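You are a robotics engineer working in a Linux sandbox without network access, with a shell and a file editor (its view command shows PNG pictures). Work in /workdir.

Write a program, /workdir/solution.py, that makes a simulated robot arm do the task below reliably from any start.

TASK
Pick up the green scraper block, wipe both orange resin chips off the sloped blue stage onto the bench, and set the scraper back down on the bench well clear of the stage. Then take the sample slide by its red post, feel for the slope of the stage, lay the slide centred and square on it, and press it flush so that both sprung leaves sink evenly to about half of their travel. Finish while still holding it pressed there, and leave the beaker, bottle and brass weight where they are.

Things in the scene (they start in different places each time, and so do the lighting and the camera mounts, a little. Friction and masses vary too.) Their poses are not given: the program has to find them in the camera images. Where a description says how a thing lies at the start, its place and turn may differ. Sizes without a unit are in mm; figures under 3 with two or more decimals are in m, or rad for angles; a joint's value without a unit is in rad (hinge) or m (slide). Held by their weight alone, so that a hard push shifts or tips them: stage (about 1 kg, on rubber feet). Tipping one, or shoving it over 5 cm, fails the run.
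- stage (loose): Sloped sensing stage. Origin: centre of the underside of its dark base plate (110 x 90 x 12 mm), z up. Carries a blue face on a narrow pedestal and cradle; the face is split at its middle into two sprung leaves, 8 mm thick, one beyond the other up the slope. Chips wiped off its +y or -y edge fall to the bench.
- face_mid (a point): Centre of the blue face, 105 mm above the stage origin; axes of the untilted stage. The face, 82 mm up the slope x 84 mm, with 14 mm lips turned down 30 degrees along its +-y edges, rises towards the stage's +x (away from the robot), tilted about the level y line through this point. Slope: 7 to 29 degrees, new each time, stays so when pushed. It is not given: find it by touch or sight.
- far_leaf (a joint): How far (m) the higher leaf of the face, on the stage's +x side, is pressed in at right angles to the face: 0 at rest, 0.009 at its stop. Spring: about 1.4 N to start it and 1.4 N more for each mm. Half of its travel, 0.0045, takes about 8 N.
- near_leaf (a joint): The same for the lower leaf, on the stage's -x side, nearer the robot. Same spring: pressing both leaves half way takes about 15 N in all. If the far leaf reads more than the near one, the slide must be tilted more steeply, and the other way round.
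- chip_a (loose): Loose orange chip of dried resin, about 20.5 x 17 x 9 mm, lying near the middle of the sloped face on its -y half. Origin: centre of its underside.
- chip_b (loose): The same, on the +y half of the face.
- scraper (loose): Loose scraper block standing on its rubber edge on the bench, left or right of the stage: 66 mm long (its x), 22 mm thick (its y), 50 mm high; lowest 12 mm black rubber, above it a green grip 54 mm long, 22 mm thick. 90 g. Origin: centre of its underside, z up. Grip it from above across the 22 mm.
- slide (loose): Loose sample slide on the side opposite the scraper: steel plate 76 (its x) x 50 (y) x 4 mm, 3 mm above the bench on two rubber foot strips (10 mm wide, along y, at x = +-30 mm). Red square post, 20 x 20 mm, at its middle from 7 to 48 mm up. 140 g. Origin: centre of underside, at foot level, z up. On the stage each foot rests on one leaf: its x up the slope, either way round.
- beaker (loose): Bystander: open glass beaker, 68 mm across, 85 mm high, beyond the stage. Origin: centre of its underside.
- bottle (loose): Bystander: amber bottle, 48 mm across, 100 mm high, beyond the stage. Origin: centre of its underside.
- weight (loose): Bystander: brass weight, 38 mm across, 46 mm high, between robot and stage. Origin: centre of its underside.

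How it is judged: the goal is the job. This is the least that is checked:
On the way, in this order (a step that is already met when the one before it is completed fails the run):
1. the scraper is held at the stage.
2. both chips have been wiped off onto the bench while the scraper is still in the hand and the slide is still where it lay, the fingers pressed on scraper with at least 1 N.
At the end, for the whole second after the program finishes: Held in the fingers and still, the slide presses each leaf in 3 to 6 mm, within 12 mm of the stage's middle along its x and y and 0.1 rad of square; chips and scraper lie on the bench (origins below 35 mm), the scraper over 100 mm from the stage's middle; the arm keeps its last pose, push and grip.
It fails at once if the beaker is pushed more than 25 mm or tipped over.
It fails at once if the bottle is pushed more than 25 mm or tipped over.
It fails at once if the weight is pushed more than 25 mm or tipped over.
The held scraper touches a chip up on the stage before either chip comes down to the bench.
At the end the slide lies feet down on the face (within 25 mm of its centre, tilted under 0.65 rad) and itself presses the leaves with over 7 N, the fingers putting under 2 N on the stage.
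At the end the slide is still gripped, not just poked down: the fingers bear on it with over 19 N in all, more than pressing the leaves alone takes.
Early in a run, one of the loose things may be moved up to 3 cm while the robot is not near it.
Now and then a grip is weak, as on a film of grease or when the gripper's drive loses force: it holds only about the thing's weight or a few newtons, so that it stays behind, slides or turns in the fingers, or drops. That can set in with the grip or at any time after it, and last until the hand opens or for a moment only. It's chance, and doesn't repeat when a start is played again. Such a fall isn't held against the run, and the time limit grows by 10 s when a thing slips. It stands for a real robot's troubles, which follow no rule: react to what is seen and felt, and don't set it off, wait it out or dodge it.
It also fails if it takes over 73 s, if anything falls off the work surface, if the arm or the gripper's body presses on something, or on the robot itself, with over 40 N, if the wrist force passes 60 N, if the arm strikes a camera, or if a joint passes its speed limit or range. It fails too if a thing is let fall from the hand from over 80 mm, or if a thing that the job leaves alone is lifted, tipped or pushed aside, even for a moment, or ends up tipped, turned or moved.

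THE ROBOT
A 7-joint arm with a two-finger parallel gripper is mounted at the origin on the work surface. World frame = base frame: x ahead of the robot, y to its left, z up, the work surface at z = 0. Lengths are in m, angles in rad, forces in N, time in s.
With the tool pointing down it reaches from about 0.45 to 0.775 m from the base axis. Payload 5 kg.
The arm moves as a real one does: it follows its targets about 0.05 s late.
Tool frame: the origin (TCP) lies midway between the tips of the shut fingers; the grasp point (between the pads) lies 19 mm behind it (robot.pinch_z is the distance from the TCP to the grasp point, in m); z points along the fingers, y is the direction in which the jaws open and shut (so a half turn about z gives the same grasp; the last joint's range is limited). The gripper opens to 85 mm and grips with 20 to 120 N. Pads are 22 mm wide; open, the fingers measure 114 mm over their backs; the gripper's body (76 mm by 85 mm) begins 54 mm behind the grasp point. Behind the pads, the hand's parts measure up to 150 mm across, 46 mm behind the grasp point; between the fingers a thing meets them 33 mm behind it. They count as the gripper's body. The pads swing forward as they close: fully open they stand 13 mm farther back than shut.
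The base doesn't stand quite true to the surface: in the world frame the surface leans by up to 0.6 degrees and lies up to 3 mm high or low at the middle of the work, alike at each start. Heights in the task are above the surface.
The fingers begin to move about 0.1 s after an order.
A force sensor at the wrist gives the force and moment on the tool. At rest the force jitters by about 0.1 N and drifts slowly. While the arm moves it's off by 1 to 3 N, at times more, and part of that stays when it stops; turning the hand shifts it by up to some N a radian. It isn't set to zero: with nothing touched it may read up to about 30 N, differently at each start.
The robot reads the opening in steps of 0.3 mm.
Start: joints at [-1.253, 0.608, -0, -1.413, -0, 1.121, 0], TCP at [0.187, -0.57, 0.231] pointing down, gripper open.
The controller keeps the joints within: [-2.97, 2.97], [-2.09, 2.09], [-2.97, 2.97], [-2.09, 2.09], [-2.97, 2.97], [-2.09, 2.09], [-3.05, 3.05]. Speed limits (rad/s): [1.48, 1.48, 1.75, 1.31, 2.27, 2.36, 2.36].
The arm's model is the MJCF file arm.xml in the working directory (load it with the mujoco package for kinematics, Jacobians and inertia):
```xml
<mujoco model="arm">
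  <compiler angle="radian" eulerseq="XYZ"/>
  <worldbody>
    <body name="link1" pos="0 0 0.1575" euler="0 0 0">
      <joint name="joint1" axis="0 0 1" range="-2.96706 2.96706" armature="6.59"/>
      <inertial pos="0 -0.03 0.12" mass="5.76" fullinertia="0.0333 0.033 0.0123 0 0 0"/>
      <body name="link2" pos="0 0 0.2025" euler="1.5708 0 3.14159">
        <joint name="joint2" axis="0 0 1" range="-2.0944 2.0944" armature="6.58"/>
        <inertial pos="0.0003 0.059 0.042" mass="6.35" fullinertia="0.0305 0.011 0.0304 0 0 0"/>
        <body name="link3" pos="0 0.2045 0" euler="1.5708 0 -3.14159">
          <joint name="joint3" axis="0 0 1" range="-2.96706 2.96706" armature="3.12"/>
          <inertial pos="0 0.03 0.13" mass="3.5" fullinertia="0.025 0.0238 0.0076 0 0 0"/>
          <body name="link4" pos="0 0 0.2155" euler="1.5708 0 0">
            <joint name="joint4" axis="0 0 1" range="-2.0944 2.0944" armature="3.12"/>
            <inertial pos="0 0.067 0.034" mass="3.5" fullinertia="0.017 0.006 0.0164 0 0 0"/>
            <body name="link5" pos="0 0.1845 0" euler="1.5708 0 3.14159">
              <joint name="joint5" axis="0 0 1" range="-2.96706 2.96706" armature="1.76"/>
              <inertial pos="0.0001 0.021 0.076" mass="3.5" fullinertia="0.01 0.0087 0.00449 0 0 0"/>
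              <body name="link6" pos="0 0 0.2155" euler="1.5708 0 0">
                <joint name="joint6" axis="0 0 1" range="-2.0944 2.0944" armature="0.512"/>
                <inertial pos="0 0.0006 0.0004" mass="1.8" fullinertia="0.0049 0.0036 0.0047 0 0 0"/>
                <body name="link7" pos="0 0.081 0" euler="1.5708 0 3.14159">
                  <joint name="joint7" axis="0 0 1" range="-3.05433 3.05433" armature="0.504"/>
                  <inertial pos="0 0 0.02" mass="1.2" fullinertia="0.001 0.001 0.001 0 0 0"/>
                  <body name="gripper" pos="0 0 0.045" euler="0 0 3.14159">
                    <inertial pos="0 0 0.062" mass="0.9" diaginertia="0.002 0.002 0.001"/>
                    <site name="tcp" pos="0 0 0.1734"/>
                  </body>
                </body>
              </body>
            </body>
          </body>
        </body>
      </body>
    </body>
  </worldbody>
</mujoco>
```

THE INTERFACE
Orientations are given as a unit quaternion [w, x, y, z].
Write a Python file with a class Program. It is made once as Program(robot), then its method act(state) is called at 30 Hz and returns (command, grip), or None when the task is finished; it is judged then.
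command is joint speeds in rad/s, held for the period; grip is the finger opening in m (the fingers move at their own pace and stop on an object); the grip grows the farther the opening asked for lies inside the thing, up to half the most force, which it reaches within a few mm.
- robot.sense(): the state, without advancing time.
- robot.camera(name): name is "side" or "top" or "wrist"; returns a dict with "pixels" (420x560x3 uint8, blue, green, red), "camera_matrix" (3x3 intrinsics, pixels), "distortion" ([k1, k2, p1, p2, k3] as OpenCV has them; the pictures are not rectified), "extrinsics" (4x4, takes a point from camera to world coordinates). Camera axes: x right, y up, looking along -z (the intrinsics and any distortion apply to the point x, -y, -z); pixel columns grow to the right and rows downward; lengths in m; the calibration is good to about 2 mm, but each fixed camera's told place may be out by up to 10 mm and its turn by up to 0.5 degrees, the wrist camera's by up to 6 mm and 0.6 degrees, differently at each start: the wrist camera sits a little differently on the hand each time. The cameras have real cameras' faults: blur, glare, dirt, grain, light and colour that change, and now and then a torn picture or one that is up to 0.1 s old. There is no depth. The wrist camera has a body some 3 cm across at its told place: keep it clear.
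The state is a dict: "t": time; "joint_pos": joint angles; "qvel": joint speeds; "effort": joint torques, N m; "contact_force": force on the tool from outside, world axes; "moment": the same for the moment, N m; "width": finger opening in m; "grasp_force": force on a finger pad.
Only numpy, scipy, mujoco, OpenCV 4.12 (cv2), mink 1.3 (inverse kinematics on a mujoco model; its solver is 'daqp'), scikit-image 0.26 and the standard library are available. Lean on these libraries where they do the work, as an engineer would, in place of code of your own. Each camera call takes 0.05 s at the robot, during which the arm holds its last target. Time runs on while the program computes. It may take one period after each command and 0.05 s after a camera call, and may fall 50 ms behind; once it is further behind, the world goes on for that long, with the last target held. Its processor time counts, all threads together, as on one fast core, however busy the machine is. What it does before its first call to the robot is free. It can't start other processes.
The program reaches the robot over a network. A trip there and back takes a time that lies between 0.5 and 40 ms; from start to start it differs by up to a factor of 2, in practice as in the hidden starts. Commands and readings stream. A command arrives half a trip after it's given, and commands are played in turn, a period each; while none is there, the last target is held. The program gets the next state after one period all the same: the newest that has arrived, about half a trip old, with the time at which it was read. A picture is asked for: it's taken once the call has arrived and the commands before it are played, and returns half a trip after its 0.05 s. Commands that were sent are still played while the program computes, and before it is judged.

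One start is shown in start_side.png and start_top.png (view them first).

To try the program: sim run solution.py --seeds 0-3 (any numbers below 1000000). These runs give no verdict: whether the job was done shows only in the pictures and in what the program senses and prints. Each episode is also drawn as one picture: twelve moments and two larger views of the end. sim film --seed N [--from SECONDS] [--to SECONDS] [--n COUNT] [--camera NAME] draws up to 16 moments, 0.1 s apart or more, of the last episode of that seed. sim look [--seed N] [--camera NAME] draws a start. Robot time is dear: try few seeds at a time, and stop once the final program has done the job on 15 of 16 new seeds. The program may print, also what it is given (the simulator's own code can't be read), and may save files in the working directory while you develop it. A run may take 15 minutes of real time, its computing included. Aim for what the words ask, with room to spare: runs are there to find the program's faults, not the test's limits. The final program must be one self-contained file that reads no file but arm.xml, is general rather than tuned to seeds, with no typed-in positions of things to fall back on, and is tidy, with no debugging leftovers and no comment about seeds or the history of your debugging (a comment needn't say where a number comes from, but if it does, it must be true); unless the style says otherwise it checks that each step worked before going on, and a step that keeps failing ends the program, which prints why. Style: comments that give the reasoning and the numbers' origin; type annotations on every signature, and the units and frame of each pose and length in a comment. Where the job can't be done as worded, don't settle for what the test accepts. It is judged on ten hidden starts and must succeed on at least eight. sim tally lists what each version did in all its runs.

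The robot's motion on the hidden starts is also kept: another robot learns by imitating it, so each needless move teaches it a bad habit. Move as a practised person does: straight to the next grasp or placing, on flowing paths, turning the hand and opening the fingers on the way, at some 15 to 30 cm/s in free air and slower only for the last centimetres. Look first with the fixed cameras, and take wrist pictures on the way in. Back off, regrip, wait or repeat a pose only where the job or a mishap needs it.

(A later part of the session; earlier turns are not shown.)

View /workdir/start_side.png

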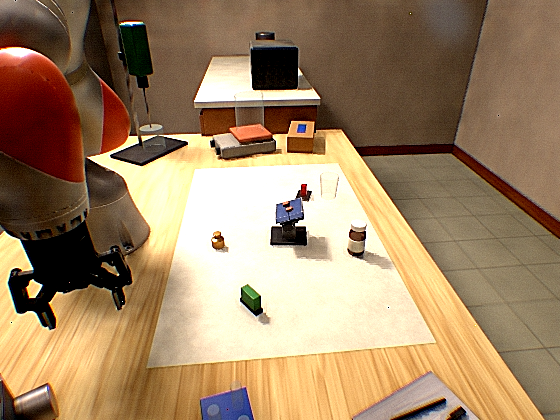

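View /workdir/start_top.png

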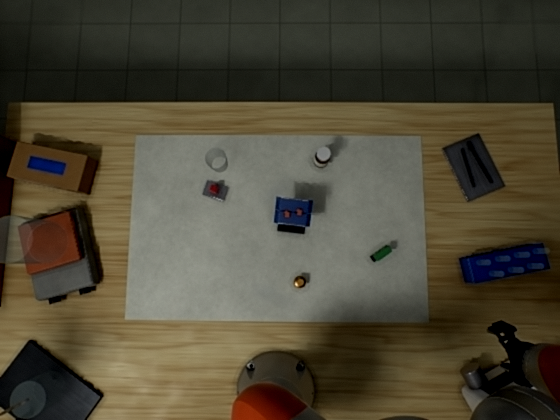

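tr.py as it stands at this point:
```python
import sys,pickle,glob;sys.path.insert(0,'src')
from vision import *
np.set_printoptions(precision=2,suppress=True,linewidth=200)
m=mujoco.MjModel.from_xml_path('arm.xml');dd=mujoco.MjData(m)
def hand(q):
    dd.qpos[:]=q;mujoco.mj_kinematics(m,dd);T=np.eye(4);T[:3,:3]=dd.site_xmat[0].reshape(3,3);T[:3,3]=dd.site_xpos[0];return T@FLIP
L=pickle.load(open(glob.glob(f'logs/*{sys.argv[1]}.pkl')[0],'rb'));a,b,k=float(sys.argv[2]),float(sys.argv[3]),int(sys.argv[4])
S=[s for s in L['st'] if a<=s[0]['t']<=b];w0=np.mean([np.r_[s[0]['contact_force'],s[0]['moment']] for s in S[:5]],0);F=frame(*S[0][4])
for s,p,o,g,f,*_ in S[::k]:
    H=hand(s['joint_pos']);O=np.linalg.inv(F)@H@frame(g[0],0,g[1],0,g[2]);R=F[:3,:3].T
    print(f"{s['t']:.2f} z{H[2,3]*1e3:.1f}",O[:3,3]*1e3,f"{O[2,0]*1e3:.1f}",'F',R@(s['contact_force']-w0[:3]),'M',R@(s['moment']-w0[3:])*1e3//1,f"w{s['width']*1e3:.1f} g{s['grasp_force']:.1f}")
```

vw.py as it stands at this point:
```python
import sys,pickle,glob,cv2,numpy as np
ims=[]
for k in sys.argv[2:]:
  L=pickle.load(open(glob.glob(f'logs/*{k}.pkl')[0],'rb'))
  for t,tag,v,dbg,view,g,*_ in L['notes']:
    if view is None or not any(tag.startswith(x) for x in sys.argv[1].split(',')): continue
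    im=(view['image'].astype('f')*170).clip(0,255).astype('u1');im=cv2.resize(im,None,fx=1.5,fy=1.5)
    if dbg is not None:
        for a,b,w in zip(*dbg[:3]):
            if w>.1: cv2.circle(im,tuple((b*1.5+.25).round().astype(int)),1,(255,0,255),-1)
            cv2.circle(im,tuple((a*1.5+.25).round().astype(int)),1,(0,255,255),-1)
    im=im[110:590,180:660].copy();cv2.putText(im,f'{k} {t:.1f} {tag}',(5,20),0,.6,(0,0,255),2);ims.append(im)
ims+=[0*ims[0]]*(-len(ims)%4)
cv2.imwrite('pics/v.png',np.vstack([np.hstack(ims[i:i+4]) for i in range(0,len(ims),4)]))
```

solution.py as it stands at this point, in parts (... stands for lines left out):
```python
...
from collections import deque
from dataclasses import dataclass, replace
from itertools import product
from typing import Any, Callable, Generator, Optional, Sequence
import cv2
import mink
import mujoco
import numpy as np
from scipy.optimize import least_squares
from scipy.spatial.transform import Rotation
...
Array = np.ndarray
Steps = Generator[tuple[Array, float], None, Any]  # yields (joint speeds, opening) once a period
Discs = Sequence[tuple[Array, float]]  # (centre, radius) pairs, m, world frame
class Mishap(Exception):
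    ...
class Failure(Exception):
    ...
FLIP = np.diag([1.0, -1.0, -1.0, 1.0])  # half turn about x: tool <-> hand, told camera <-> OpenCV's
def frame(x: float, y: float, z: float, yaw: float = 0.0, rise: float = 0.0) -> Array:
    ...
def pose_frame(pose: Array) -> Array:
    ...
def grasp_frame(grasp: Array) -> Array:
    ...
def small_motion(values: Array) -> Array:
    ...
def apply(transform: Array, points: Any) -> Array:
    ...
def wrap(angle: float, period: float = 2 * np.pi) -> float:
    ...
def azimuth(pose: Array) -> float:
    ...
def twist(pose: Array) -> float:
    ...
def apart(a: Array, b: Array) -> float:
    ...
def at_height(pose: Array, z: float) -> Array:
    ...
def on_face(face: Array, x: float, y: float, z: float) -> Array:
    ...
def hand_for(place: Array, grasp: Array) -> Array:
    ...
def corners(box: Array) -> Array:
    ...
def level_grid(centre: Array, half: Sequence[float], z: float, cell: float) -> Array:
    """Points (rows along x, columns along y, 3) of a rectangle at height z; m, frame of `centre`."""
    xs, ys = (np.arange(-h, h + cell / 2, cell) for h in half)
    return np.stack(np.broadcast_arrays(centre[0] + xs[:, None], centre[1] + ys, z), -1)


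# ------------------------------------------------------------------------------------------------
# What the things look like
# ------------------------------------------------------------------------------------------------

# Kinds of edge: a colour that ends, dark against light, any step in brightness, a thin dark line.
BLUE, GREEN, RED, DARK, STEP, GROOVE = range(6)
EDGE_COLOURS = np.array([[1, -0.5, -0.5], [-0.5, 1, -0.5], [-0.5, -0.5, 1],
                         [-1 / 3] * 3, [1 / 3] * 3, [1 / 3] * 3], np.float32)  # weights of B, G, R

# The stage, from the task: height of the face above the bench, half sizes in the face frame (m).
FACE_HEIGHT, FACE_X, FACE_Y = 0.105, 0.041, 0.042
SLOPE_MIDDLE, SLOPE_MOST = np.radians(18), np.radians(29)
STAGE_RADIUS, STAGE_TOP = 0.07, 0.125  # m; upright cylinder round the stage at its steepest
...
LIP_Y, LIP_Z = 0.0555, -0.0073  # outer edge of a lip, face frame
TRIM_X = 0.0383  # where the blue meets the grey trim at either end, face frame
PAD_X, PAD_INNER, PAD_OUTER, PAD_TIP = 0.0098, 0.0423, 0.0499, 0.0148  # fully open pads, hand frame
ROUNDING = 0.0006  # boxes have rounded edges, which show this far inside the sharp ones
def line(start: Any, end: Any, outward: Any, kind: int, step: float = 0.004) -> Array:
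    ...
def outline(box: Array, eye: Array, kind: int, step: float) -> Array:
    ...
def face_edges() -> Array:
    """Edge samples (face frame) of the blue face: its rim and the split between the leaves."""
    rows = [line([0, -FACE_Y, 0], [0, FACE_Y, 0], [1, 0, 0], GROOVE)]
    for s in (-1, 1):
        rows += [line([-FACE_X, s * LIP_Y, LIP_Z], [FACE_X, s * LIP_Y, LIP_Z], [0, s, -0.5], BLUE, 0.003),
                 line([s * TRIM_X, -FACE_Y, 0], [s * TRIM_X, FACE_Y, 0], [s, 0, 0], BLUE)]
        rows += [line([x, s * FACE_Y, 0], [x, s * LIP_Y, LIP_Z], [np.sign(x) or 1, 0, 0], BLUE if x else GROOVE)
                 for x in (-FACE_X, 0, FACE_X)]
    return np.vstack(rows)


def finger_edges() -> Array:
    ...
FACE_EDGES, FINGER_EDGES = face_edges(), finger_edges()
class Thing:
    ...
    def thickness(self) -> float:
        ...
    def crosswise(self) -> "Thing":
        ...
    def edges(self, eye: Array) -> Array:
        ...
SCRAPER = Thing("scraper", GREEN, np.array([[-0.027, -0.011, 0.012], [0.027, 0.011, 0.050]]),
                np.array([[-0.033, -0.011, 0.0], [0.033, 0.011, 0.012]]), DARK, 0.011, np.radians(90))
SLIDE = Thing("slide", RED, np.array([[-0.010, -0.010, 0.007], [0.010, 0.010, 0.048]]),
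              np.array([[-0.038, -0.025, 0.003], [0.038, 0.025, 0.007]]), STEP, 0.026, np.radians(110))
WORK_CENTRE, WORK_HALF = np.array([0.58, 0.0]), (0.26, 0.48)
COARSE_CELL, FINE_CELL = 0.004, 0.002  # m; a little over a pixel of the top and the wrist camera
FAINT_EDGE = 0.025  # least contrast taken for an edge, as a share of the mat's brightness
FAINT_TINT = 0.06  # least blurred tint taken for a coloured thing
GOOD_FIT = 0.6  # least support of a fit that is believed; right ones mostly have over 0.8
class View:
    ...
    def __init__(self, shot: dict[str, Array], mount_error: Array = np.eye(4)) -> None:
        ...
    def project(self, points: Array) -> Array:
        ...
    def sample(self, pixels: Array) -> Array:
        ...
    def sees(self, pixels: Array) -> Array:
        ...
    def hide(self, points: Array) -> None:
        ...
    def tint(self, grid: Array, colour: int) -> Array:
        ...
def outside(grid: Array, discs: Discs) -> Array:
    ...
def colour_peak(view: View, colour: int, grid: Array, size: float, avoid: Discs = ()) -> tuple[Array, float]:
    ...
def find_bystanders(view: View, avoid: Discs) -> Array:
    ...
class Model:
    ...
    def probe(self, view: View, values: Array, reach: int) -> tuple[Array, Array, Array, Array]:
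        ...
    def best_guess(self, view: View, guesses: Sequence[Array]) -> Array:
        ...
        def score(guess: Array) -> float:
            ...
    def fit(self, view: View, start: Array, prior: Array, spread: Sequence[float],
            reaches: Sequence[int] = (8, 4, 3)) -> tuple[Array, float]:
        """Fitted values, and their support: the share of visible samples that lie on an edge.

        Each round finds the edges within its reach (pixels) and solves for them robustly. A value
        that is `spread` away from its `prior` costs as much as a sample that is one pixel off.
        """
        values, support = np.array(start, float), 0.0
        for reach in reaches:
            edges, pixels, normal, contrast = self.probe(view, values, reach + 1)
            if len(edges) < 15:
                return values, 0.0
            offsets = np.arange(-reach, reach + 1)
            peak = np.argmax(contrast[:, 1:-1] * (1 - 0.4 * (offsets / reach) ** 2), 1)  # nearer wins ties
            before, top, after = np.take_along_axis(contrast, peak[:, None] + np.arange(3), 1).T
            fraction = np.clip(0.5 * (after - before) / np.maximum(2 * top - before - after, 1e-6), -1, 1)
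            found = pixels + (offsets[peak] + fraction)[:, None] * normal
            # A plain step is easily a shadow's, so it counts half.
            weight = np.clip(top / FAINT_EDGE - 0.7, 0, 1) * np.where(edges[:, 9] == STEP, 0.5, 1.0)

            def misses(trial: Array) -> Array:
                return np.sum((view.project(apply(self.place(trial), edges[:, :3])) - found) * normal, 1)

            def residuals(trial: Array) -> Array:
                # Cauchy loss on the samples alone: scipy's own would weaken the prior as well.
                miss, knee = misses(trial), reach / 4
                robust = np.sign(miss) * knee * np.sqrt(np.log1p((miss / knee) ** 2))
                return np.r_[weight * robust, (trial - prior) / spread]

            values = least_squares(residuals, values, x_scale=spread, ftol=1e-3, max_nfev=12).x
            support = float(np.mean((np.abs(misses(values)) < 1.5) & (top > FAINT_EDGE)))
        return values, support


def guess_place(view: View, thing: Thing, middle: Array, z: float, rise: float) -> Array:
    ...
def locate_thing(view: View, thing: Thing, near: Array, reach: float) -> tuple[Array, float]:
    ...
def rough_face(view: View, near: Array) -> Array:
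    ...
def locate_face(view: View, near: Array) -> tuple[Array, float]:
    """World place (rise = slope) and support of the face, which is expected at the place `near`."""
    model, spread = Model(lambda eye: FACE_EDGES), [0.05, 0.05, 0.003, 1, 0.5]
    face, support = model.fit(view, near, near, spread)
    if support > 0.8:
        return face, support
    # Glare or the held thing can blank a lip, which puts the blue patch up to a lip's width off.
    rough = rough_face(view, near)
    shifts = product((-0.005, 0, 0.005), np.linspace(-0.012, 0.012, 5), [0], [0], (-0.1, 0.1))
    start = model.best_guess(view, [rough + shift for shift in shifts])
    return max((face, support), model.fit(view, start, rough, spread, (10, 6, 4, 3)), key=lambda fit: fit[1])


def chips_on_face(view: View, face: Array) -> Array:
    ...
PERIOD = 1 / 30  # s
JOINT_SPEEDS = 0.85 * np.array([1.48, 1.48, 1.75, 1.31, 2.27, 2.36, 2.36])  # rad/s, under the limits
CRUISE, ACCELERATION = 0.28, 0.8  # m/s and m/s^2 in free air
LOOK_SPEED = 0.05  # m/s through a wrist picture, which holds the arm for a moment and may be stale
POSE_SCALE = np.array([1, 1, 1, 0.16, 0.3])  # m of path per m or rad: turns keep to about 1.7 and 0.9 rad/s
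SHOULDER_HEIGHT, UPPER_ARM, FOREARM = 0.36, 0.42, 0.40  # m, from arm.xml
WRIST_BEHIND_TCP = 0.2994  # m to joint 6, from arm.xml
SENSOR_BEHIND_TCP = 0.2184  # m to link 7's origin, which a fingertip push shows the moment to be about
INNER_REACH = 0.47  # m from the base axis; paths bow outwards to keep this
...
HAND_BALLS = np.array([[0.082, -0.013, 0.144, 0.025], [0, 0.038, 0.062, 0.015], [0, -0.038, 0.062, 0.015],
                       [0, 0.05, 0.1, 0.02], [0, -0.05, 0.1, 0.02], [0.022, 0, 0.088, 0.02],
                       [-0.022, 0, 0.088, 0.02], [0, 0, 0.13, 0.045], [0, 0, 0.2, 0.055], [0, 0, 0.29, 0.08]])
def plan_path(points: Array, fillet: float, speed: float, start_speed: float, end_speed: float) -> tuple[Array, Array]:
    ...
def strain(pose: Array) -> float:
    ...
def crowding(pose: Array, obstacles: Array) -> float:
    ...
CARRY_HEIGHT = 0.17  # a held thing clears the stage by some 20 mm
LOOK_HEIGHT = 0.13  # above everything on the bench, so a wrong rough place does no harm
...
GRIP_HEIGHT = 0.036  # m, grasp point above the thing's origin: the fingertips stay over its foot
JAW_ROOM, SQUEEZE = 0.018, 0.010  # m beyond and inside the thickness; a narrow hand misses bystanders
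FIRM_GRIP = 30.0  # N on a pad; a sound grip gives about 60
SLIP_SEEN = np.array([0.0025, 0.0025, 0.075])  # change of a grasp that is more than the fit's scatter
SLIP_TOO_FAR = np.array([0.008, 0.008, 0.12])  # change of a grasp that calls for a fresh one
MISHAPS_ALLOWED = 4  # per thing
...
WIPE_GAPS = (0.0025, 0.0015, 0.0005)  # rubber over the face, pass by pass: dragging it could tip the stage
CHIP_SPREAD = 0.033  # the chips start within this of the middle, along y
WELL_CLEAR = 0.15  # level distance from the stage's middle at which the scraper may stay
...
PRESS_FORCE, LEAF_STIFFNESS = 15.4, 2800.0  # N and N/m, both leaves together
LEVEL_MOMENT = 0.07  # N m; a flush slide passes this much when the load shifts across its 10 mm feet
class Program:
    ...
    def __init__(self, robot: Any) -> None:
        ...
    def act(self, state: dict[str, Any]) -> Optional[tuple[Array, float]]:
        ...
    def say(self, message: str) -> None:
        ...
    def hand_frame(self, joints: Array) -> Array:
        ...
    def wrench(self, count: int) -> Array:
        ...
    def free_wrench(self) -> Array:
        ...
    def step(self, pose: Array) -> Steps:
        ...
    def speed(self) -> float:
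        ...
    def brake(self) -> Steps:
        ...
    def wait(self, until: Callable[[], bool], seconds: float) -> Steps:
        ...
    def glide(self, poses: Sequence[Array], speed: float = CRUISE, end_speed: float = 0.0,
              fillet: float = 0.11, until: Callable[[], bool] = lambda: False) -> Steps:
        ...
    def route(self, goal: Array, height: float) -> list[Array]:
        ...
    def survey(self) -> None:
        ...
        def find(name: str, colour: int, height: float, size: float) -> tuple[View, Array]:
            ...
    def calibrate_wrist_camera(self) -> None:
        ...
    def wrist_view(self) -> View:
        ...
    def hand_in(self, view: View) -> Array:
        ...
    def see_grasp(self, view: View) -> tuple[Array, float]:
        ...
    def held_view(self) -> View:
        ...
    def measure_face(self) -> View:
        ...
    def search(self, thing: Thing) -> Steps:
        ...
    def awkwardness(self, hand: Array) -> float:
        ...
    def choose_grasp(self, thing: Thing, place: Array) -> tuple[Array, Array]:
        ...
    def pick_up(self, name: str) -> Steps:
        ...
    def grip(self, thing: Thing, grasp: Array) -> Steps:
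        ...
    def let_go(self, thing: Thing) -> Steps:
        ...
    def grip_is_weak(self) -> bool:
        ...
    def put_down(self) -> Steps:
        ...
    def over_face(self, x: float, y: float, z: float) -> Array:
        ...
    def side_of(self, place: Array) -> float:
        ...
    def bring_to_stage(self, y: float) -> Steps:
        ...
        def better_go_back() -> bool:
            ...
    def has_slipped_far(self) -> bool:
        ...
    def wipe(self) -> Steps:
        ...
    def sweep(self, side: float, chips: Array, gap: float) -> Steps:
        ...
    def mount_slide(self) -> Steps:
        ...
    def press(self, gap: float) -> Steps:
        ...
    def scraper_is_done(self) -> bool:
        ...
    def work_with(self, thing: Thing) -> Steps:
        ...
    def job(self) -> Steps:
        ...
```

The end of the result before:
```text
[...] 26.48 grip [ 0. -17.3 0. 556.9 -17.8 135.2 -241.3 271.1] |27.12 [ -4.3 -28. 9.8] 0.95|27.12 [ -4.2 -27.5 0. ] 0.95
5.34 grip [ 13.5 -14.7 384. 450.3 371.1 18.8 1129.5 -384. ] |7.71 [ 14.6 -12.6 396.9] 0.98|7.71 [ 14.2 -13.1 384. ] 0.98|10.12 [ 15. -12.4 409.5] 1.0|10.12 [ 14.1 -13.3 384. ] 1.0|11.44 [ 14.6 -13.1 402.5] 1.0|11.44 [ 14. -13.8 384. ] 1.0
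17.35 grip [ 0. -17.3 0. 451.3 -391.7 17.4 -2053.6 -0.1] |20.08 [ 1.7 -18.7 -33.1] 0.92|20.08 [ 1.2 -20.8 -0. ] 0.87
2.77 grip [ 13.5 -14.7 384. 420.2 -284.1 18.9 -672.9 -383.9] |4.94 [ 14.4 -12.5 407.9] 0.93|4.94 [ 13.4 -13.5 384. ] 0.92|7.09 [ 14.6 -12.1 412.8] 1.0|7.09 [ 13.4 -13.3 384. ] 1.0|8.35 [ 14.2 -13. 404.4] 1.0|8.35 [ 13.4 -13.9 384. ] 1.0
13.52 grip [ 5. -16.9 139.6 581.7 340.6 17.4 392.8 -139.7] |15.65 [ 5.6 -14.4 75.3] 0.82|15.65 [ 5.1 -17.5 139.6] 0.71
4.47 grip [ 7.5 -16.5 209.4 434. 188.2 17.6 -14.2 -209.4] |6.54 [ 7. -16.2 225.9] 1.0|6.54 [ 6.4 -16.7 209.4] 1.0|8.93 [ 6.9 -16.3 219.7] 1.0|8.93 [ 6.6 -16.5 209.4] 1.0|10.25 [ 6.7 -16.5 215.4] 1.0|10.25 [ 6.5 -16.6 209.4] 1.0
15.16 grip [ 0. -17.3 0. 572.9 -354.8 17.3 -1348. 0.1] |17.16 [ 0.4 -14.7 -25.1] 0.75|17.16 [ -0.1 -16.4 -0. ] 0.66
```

```bash
cd /workdir; tail -n 42 logs/23964.txt | head -24; python tr.py 23964 19.3 21.3 3; python tr.py 22576 15.5 16.6 1 | awk '{print $1,$2,$(NF-1),$NF}' | tr '\n' ';'; echo; sed -n '/gone weak/,$p' logs/22576.txt;  python tr.py 22576 21.3 23.4 3; python vw.py "locate_face,end" 23964 22576
```

View /workdir/pics/v.png

```text
7.41 locate_face [ 561.4  -12.2  106.4 -232.5  241.8] 0.74
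7.41 sweep [  1.  535.  -19.  -21.5   7.   35.5] 
9.57 see_grasp [  7.3 -17.  221.6] 1.0
9.57 see_grasp [  7.  -17.3 209.4] 0.98
9.57 locate_face [ 561.   -11.   105.6 -246.5  320.3] 0.96
9.57 ** the face is bare
11.12 see_grasp [  6.5 -18.  195. ] 1.0
11.12 see_grasp [  6.9 -17.8 209.4] 1.0
15.67 locate_thing [ 420.3 -357.2   -0.  2339.6    0.1] 0.99
16.49 grip [   0.   -17.3    0.   420.3 -357.2   17.3 -802.    -0.1] 
18.56 see_grasp [  1.1 -14.5 -31. ] 1.0
18.56 see_grasp [  0.8 -16.3  -0. ] 1.0
18.56 locate_face [ 561.3  -19.3  118.7 -241.8  302.7] 0.83
18.56 see_grasp [  1.1 -14.3 -33.3] 1.0
18.56 see_grasp [  0.8 -16.2  -0. ] 0.98
18.56 locate_face [ 561.4  -18.9  118.5 -241.3  300.4] 0.83
19.29 press [ 561.4  -18.9  118.5 -241.3  271.1] 
20.16 ** the slide does not hold in the fingers; gripping it afresh on the face
20.52 grip [   0.   -17.3    0.   556.9  -17.8  135.2 -241.3  271.1] 
21.16 see_grasp [ -2.8 -30.6  40.8] 0.89
21.16 see_grasp [ -1.9 -27.5   0. ] 0.92
21.16 ** the slide has moved 10 mm and turned 0.00 rad in the fingers
21.42 press [ 561.4  -18.9  118.5 -241.3  271.1] 
22.02 ** the slide does not hold in the fingers; gripping it afresh on the face
19.32 z145.2 [-0.27  0.05 10.5 ] -0.6 F [-0.46  0.34  0.07] M [-26.   4.  -9.] w19.2 g58.6
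19.43 z142.3 [-0.24 -0.05  7.47] -0.6 F [-0.   -0.2   0.62] M [  8. -11.  -2.] w19.2 g58.6
19.52 z141.0 [-0.13 -0.03  6.08] -0.3 F [-0.55 -0.56  1.01] M [-11.  11.   1.] w19.2 g58.6
19.62 z139.6 [-0.11 -0.03  4.6 ] -0.2 F [-0.55 -0.07  0.79] M [-14.  -3. -21.] w19.2 g58.6
19.73 z138.1 [-0.11 -0.03  3.1 ] -0.2 F [0.12 0.51 0.12] M [ 8. -4. -6.] w19.2 g58.6
19.82 z136.7 [-0.11 -0.02  1.6 ] -0.2 F [-0.14  0.23  1.69] M [-18.   8. -14.] w19.2 g58.6
19.93 z135.2 [-0.1  -0.02  0.11] -0.2 F [-0.24 -0.56  0.72] M [ 0.  4. -5.] w19.2 g58.6
20.02 z133.8 [-0.11 -0.03 -1.4 ] -0.2 F [-0.57 -0.93  0.9 ] M [ -7. -14.  -6.] w19.2 g58.6
20.12 z132.3 [-0.09 -0.03 -2.89] -0.2 F [-0.19  0.39  0.58] M [-12.  10. -10.] w19.2 g58.6
20.23 z131.2 [-0.13 -0.04 -4.04] -0.3 F [-0.01 -0.32  0.73] M [-22.  23.  -1.] w19.2 g58.6
20.32 z131.3 [-0.05 -0.01 -4.03] -0.1 F [0.47 0.07 2.67] M [  -4. -100.  -12.] w27.5 g0.0
20.43 z131.7 [-0.08  0.02 -3.59] -0.2 F [-0.04  0.05  1.46] M [-20. -77. -16.] w37.9 g0.0
20.52 z134.8 [ 0.01  0.   -0.41] 0.0 F [ 0.94 -0.15  3.95] M [  -5. -111.    0.] w37.9 g0.0
20.62 z135.2 [0.05 0.01 0.07] 0.1 F [ 0.26 -0.17  2.63] M [-14. -90. -12.] w37.9 g0.0
20.73 z135.2 [ 0.02 -0.    0.02] 0.0 F [ 0.34 -0.1   2.49] M [-19. -98.  -9.] w24.6 g0.0
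20.82 z135.2 [-0.04 -0.01  0.06] -0.1 F [ 0.32 -0.15  2.78] M [-34. -70.  -4.] w18.4 g62.1
20.93 z137.1 [-0.14 -0.03  2.03] -0.3 F [-0.68 -0.27  0.41] M [-5. 13. -9.] w18.4 g61.9
21.02 z140.0 [-0.11 -0.02  5.07] -0.2 F [ 0.13 -0.05  1.06] M [-9.  6.  6.] w18.4 g61.9
21.12 z142.9 [-0.1  -0.03  8.03] -0.2 F [-0.58  0.42  1.74] M [-10.  -7. -24.] w18.4 g61.9
21.28 z144.2 [-1.97 -0.04 -0.75] -0.3 F [-0.48 -0.3  -0.81] M [-6. 33. -6.] w18.4 g61.9
15.52 z17.4 w24.6 g0.0;15.55 z17.4 w19.8 g12.1;15.58 z17.6 w19.2 g59.0;15.62 z17.7 w19.2 g58.5;15.65 z18.2 w19.2 g58.5;15.68 z19.2 w19.2 g58.5;15.72 z20.9 w19.2 g58.5;15.75 z23.4 w19.2 g58.5;15.78 z27.0 w19.2 g58.5;15.82 z31.6 w19.2 g58.5;15.85 z37.1 w19.2 g58.6;15.88 z43.5 w19.2 g58.6;15.92 z50.8 w19.5 g27.4;15.95 z58.9 w19.8 g17.0;15.98 z67.9 w19.8 g15.1;16.02 z77.2 w19.8 g14.6;16.05 z86.6 w19.8 g14.4;16.08 z95.8 w19.8 g14.1;16.12 z104.9 w19.8 g13.6;16.15 z113.7 w19.8 g12.8;16.18 z121.5 w19.8 g11.9;16.22 z127.7 w19.8 g10.9;16.25 z132.1 w19.8 g9.6;16.28 z134.8 w19.8 g7.9;16.32 z135.8 w19.5 g10.3;16.35 z135.4 w15.6 g0.0;16.38 z134.2 w11.0 g0.0;16.42 z132.7 w10.2 g0.0;16.45 z131.6 w9.9 g0.0;16.48 z131.6 w9.9 g0.0;16.52 z132.5 w9.9 g0.0;16.55 z134.3 w13.6 g0.0;16.58 z137.1 w18.4 g0.0;
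16.12 ** the grip on the slide has gone weak
16.38 ** the slide has slipped out of the fingers
17.02 locate_thing [ 621.3  316.5    0.1 1783.3   -0. ] 0.94
17.02 locate_thing [ 631.3  282.9   26.  4990.1 1919.9] 0.39
17.52 locate_thing [ 621.6  316.4    0.1 4934.7   -0. ] 0.88
18.33 grip [   1.3  -17.3   34.9  621.7  315.8   17.4 1793.1  -34.9] 
20.53 see_grasp [  1.4 -15.2   1.5] 0.98
20.53 see_grasp [  1.2 -17.   34.9] 0.98
20.53 locate_face [599.   46.3 105.8 193.8 421.2] 0.88
21.26 press [599.2  46.1 105.7 195.5 406.9] 
22.32 ** the slide does not hold in the fingers; gripping it afresh on the face
22.73 grip [  1.3 -17.3  34.9 591.9  44.6 121.3 195.5 371.9] 
23.36 see_grasp [ -0.2 -15.8 -12.9] 0.92
23.36 see_grasp [ -0.9 -18.7  34.9] 0.94
23.36 press [599.2  46.1 105.7 195.5 406.9] 
25.01 ** the slide is pressed with 15.1 N and 0.04 N m at a slope of 23.3 degrees
25.01 end [593.8  45.  116.8 195.5 371.2] 
21.32 z129.5 [-0.25 -0.02  9.01] -0.5 F [-0.08 -0.5  -1.99] M [-1.  9.  1.] w19.5 g33.5
21.43 z127.7 [-0.21  0.01  7.01] -0.4 F [-0.03  0.13  0.72] M [-6. -8. -2.] w19.5 g33.5
21.52 z126.4 [-0.13  0.    5.6 ] -0.3 F [-0.24  0.64  0.15] M [ -6. -19.   6.] w19.5 g33.5
21.62 z125.1 [-0.13 -0.01  4.11] -0.2 F [-0.01  0.6   0.17] M [ 4.  2. 11.] w19.5 g33.5
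21.73 z123.7 [-0.12  0.01  2.61] -0.2 F [0.3  0.15 0.3 ] M [-2. -7. -3.] w19.5 g33.5
21.82 z122.3 [-0.12  0.    1.12] -0.2 F [0.8  0.25 0.69] M [ 0. -4.  6.] w19.5 g33.5
21.93 z121.0 [-0.05 -0.01 -0.37] -0.1 F [0.7  0.91 3.14] M [ -9. -30.  -1.] w19.5 g33.8
22.02 z119.7 [ 0.01 -0.01 -1.79] -0.4 F [1.31 0.38 5.67] M [ 31. -76.   5.] w19.5 g33.8
22.12 z118.6 [ 0.01 -0.01 -3.04] -3.5 F [1.26 0.59 5.15] M [ 33. -48.   0.] w19.5 g33.5
22.23 z117.5 [-0.01 -0.   -4.28] -8.2 F [0.9  0.51 4.96] M [ 20. -46.   6.] w19.5 g33.5
22.32 z116.4 [ 0.11 -0.01 -5.51] -9.5 F [0.23 0.67 5.61] M [  -5. -115.    4.] w19.5 g33.5
22.43 z115.8 [ 0.06 -0.01 -6.09] -9.7 F [0.86 0.5  4.98] M [   0. -128.   18.] w19.5 g33.5
22.52 z115.8 [-0.02 -0.01 -6.13] -9.9 F [0.99 0.28 1.53] M [   8. -134.   -7.] w32.8 g0.0
22.62 z116.9 [-0.12 -0.03 -4.88] -7.9 F [0.68 0.06 1.16] M [  16. -122.   -2.] w37.9 g0.0
22.73 z120.5 [-0.03 -0.02 -0.87] -1.4 F [-0.3  -0.1   2.65] M [  -7. -122.   11.] w37.9 g0.0
22.82 z121.4 [ 0.03 -0.03  0.08] 0.1 F [0.68 0.09 2.27] M [   3. -110.   12.] w37.9 g0.0
22.93 z121.4 [-0.   -0.02  0.01] 0.0 F [0.44 0.11 1.77] M [  14. -118.   13.] w24.6 g0.0
23.02 z121.4 [-0.02 -0.03  0.05] -0.1 F [ 0.67 -0.25  1.95] M [ -86. -127.   27.] w19.2 g59.2
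23.12 z123.1 [-0.17  0.02  2.03] -0.4 F [ 0.03 -0.91  0.18] M [ 3. -7.  6.] w19.2 g59.2
23.23 z125.9 [-0.13  0.01  5.07] -0.3 F [-0.52  0.39  0.07] M [-11.   0.  -8.] w19.2 g59.2
23.32 z128.7 [-0.12  0.    8.03] -0.2 F [0.39 0.01 0.61] M [-10.   2.   5.] w19.2 g59.2
```

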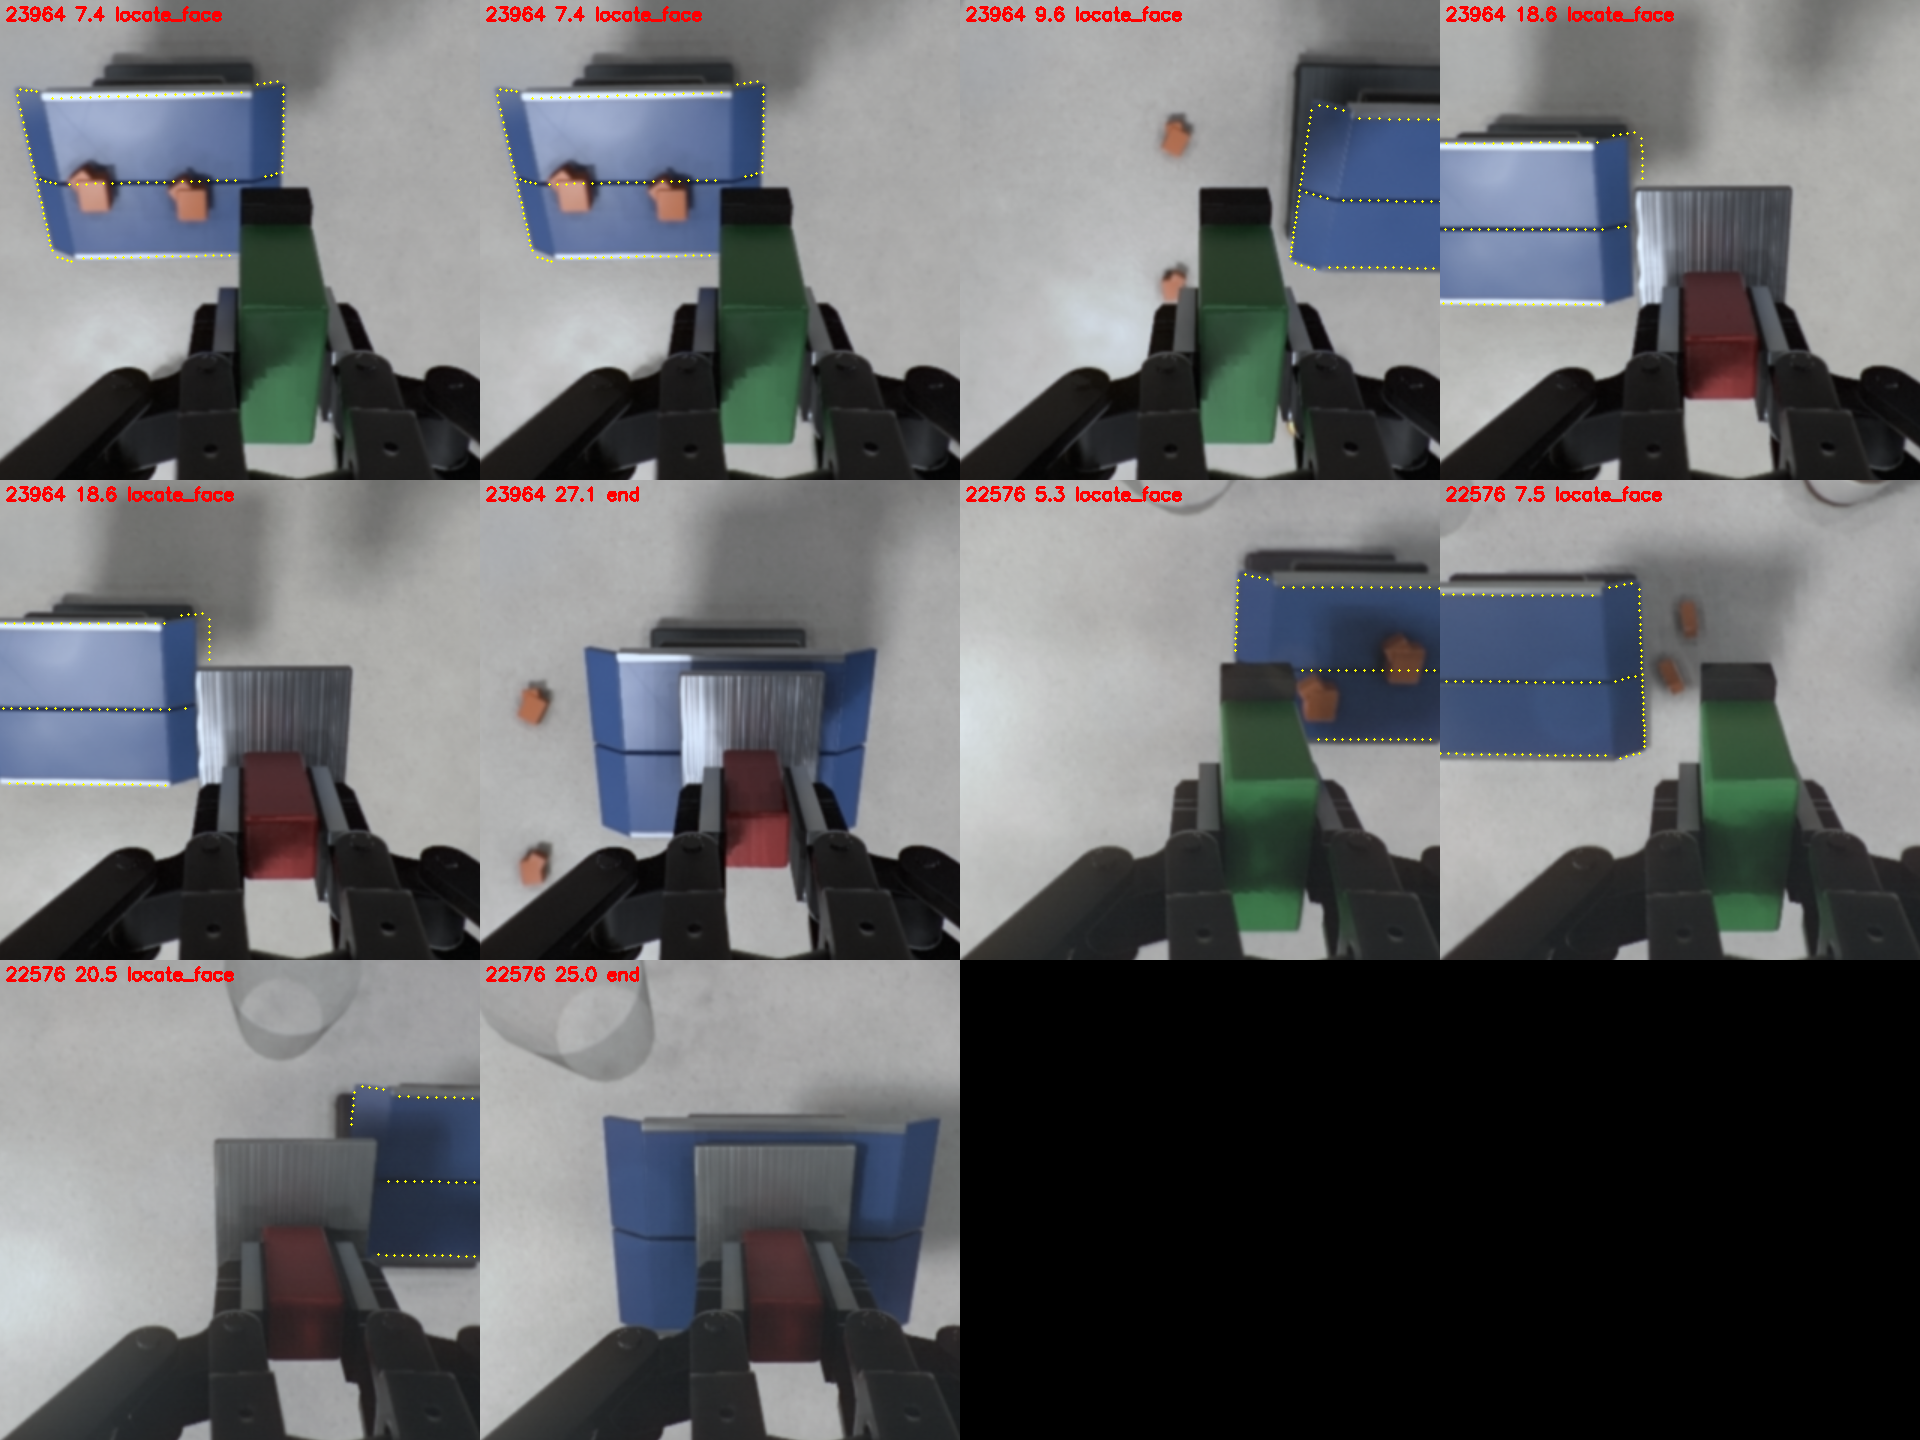

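```bash
cd /workdir; mkdir -p keep; cp logs/*.pkl keep/; cat > t4.py <<'E'
import pickle,glob,sys,numpy as np
import solution as S
from solution import *
np.set_printoptions(precision=1,suppress=True,linewidth=200)
def mk(d):
    v=View.__new__(View);v.__dict__.update(d);v.image=v.image.astype('f');return v
if len(sys.argv)>1:
    L=pickle.load(open('keep/23964.pkl','rb'));n=[n for n in L['notes'] if n[1]=='locate_face'][0];v=mk(n[4]);F=frame(.561,-.0118,.105,-.241,.31)
    np.set_printoptions(precision=2)
    for x0 in(.032,-.046):
      c=v.sample(v.project(apply(F,np.c_[np.arange(x0,x0+.014,.0007),np.zeros(20)+.02,np.zeros(20)][:20]))[None])[0];print(c.T,c@[1,-.5,-.5])
    sys.exit()
for fn in sorted(glob.glob('keep/*.pkl')):
    L=pickle.load(open(fn,'rb'));seen=set();near=np.r_[L['notes'][0][2][:2],.105,L['notes'][0][2][2],.314];print(fn)
    for n in L['notes']:
        if n[1]=='locate_face' and n[0] not in seen:
            seen.add(n[0]);f,s=locate_face(mk(n[4]),near);print('   ',f*1e3,round(s,2),'  was',n[2]*1e3,round(n[6],2))
            if len(seen)==1: near=f
for fn in sorted(glob.glob('e/*.pkl')):
    d=pickle.load(open(fn,'rb'));print(fn);M=None
    k=sorted(glob.glob('e/*.pkl')).index(fn);M=small_motion(np.load('ba.npy')[k,:6])
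    for p in d['pics']:
        if p['tag']=='b':
            f,s=locate_face(View(p,M),np.r_[d['out']['b'],.105,0,.314]);print('   ',f*1e3,round(s,2))
E
python t4.py 1
python - <<'E'
s=open('solution.py').read()
def rep(a,b):
    global s
    assert s.count(a)==1,a
    s=s.replace(a,b)
rep('''[s, 0, 0], BLUE)]
''','''[s, 0, 0], TRIM),
                 line([-FACE_X, s * FACE_Y, 0], [FACE_X, s * FACE_Y, 0], [0, s, 0], STEP)]
''')
rep('''a thin dark line.
BLUE, GREEN, RED, DARK, STEP, GROOVE = range(6)''','''a thin dark line,
# and blue against the grey trim. Glare turns that trim bluish white, so there a rise in red counts too.
BLUE, GREEN, RED, DARK, STEP, GROOVE, TRIM = range(7)''')
rep('''[1 / 3] * 3, [1 / 3] * 3], np.float32)''','''[1 / 3] * 3, [1 / 3] * 3, [0.8, 0, -1]], np.float32)''')
rep('''            support = float(np.mean((np.abs(misses(values)) < 1.5) & (top > FAINT_EDGE)))
''','''            due = (top > FAINT_EDGE) | (edges[:, 9] != STEP)  # a step may fail to show in even light
            support = float(np.sum((np.abs(misses(values)) < 1.5) & (top > FAINT_EDGE)) / max(due.sum(), 15))
''')
rep('''[0.05, 0.05, 0.003, 1, 0.5]
    face, support = model.fit(view, near, near, spread)''','''[0.05, 0.05, 0.0008, 1, 0.5]
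    face, support = model.fit(view, near, at_height(near, FACE_HEIGHT), spread)''')
open('solution.py','w').write(s)
E
python t4.py
```

```text
[[1.22 1.22 1.22 1.22 1.21 1.21 1.2  1.2  1.27 1.44 1.54 1.55 1.47 1.17 0.78 0.63 0.58 0.5  0.46 0.57]
 [1.04 1.04 1.03 1.03 1.03 1.02 1.01 1.01 1.1  1.29 1.42 1.44 1.37 1.09 0.74 0.6  0.55 0.47 0.44 0.54]
 [0.96 0.96 0.95 0.95 0.94 0.94 0.93 0.94 1.02 1.2  1.32 1.34 1.28 1.03 0.71 0.58 0.54 0.47 0.44 0.54]] [0.23 0.23 0.23 0.23 0.23 0.23 0.23 0.22 0.21 0.19 0.17 0.16 0.15 0.1  0.06 0.04 0.04 0.03 0.03 0.03]
[[1.04 1.04 1.03 1.03 1.04 1.05 1.12 1.24 1.38 1.47 1.45 1.27 1.09 0.96 0.92 0.94 0.95 0.95 0.96 0.96]
 [1.04 1.03 1.03 1.02 1.02 1.03 1.08 1.17 1.28 1.35 1.29 1.1  0.9  0.75 0.69 0.69 0.69 0.7  0.7  0.7 ]
 [1.03 1.03 1.02 1.02 1.01 1.01 1.05 1.13 1.22 1.27 1.21 1.02 0.82 0.67 0.6  0.59 0.59 0.59 0.59 0.6 ]] [0.   0.   0.01 0.01 0.02 0.03 0.05 0.09 0.13 0.16 0.19 0.21 0.23 0.25 0.27 0.29 0.3  0.31 0.31 0.31]
keep/22573.pkl
    [ 551.7  122.2  104.6 -193.4  234.9] 0.87   was [ 551.6  122.3  104.5 -193.8  235.2] 0.9
    [ 551.9  122.8  106.4 -193.   244.4] 0.96   was [ 552.2  123.   107.1 -190.6  243. ] 0.99
    [ 551.7  122.5  104.  -195.1  240.2] 0.99   was [ 551.6  122.6  103.8 -194.3  237. ] 0.98
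keep/22574.pkl
    [479.3  50.3 104.6 -92.5 487.4] 0.79   was [480.3  49.9 105.6 -82.7 450.4] 0.74
    [479.6  50.4 106.  -93.2 503.7] 0.94   was [479.6  50.6 106.6 -93.9 502.6] 0.92
    [479.6  50.4 105.2 -89.3 502.2] 0.91   was [479.7  50.3 105.5 -86.2 485.6] 0.8
keep/22575.pkl
    [513.1  -6.  105.1 198.7 447.4] 0.95   was [513.   -5.9 105.3 193.2 428.9] 0.9
    [513.6  -5.2 104.6 196.9 457.4] 0.9   was [513.5  -5.2 104.5 196.7 457.4] 0.93
    [513.   -5.7 105.8 196.8 461.7] 0.96   was [512.7  -5.3 106.5 192.7 435.5] 0.97
keep/22576.pkl
    [599.4  45.8 105.5 195.9 388.8] 0.87   was [599.4  45.9 105.6 197.2 392.5] 0.87
    [599.6  46.2 105.3 189.1 409.3] 0.97   was [599.4  46.1 105.3 189.2 410.7] 0.96
    [599.2  45.9 105.2 192.5 412.2] 0.91   was [599.   46.3 105.8 193.8 421.2] 0.88
keep/23964.pkl
    [ 561.   -11.4  104.8 -248.7  314. ] 0.96   was [ 561.3  -12.2  106.3 -232.5  242.2] 0.72
    [ 560.9  -11.1  105.4 -247.9  316.9] 0.93   was [ 561.   -11.   105.6 -246.5  320.3] 0.96
    [ 561.2  -11.3  105.2 -248.5  324.5] 0.99   was [ 561.3  -19.3  118.7 -241.8  302.7] 0.83
keep/24020.pkl
    [ 501.7   96.1  104.  -334.2  171.1] 0.86   was [ 501.5   96.1  103.9 -334.2  167.3] 0.93
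    [ 501.8   96.1  106.1 -330.6  186. ] 0.89   was [ 503.1   96.6  107.4 -326.3  175.5] 0.8
    [ 502.    96.9  103.3 -332.1  181. ] 0.94   was [ 501.8   97.2  102.5 -331.1  175.6] 0.98
keep/24024.pkl
    [ 476.7  -34.5  105.1 -225.5  260.5] 0.9   was [ 476.5  -34.4  105.1 -228.4  254.3] 0.88
    [ 477.6  -34.7  106.  -232.6  260.9] 0.93   was [ 477.6  -34.7  106.1 -232.7  265. ] 0.94
    [ 476.9  -34.6  105.  -224.3  268.4] 0.97   was [ 476.8  -34.3  105.3 -229.1  261. ] 0.97
keep/25460.pkl
    [ 563.8  -55.5  105.  -171.7  154.2] 0.89   was [ 563.7  -55.5  104.8 -171.4  158.3] 0.9
    [ 563.7  -55.1  106.6 -169.1  171.9] 0.95   was [ 564.1  -54.6  107.7 -167.1  178.8] 0.98
    [ 563.8  -54.9  104.  -173.1  169.4] 0.99   was [ 563.6  -54.8  103.8 -173.6  168.7] 0.95
e/4467_1799213812.pkl
    [ 644.1  -88.5  104.2 -341.4  427. ] 0.9
    [ 644.3  -88.8  104.8 -339.   426.5] 0.91
    [ 644.5  -88.1  105.8 -339.5  420.3] 0.88
e/4470_1799213812.pkl
    [625.1  66.8 104.9 311.5 240.9] 0.94
    [624.9  66.8 105.5 304.7 245.6] 0.83
    [624.9  66.9 105.2 307.1 239.9] 0.85
e/4471_1799213812.pkl
    [ 547.6   58.3  104.6 -287.   338.8] 0.85
    [ 547.9   58.   105.2 -285.2  349.1] 0.9
    [ 548.1   58.6  105.  -290.9  353.1] 0.8
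e/4472_1799213812.pkl
    [489.4  35.7 105.3  51.8 169.1] 0.91
    [489.3  35.5 105.2  55.9 162. ] 0.9
    [489.2  35.6 105.6  56.1 161.6] 0.89
e/5927_1799213828.pkl
    [ 541.7  -78.1  104.8 -294.   352.1] 0.93
    [ 541.9  -78.4  105.1 -294.9  354.2] 0.96
    [ 542.   -78.1  105.6 -294.4  354.4] 0.9
e/5930_1799213828.pkl
    [ 635.9  -32.8  104.6 -154.5  143.5] 0.93
    [ 635.9  -32.9  104.9 -151.7  151.2] 0.9
    [ 635.9  -32.6  105.3 -152.   151.2] 0.91
e/5933_1799213828.pkl
    [479.4  50.5 105.2 -87.8 494.9] 0.87
    [479.5  50.1 104.5 -86.  494.2] 0.91
    [479.8  50.  106.1 -91.2 499.5] 0.9
e/5936_1799213828.pkl
    [ 552.   122.5  105.1 -194.7  240.9] 0.93
    [ 552.   122.5  105.3 -194.3  245.5] 0.94
    [ 552.   122.6  105.8 -192.4  247.2] 0.89
```

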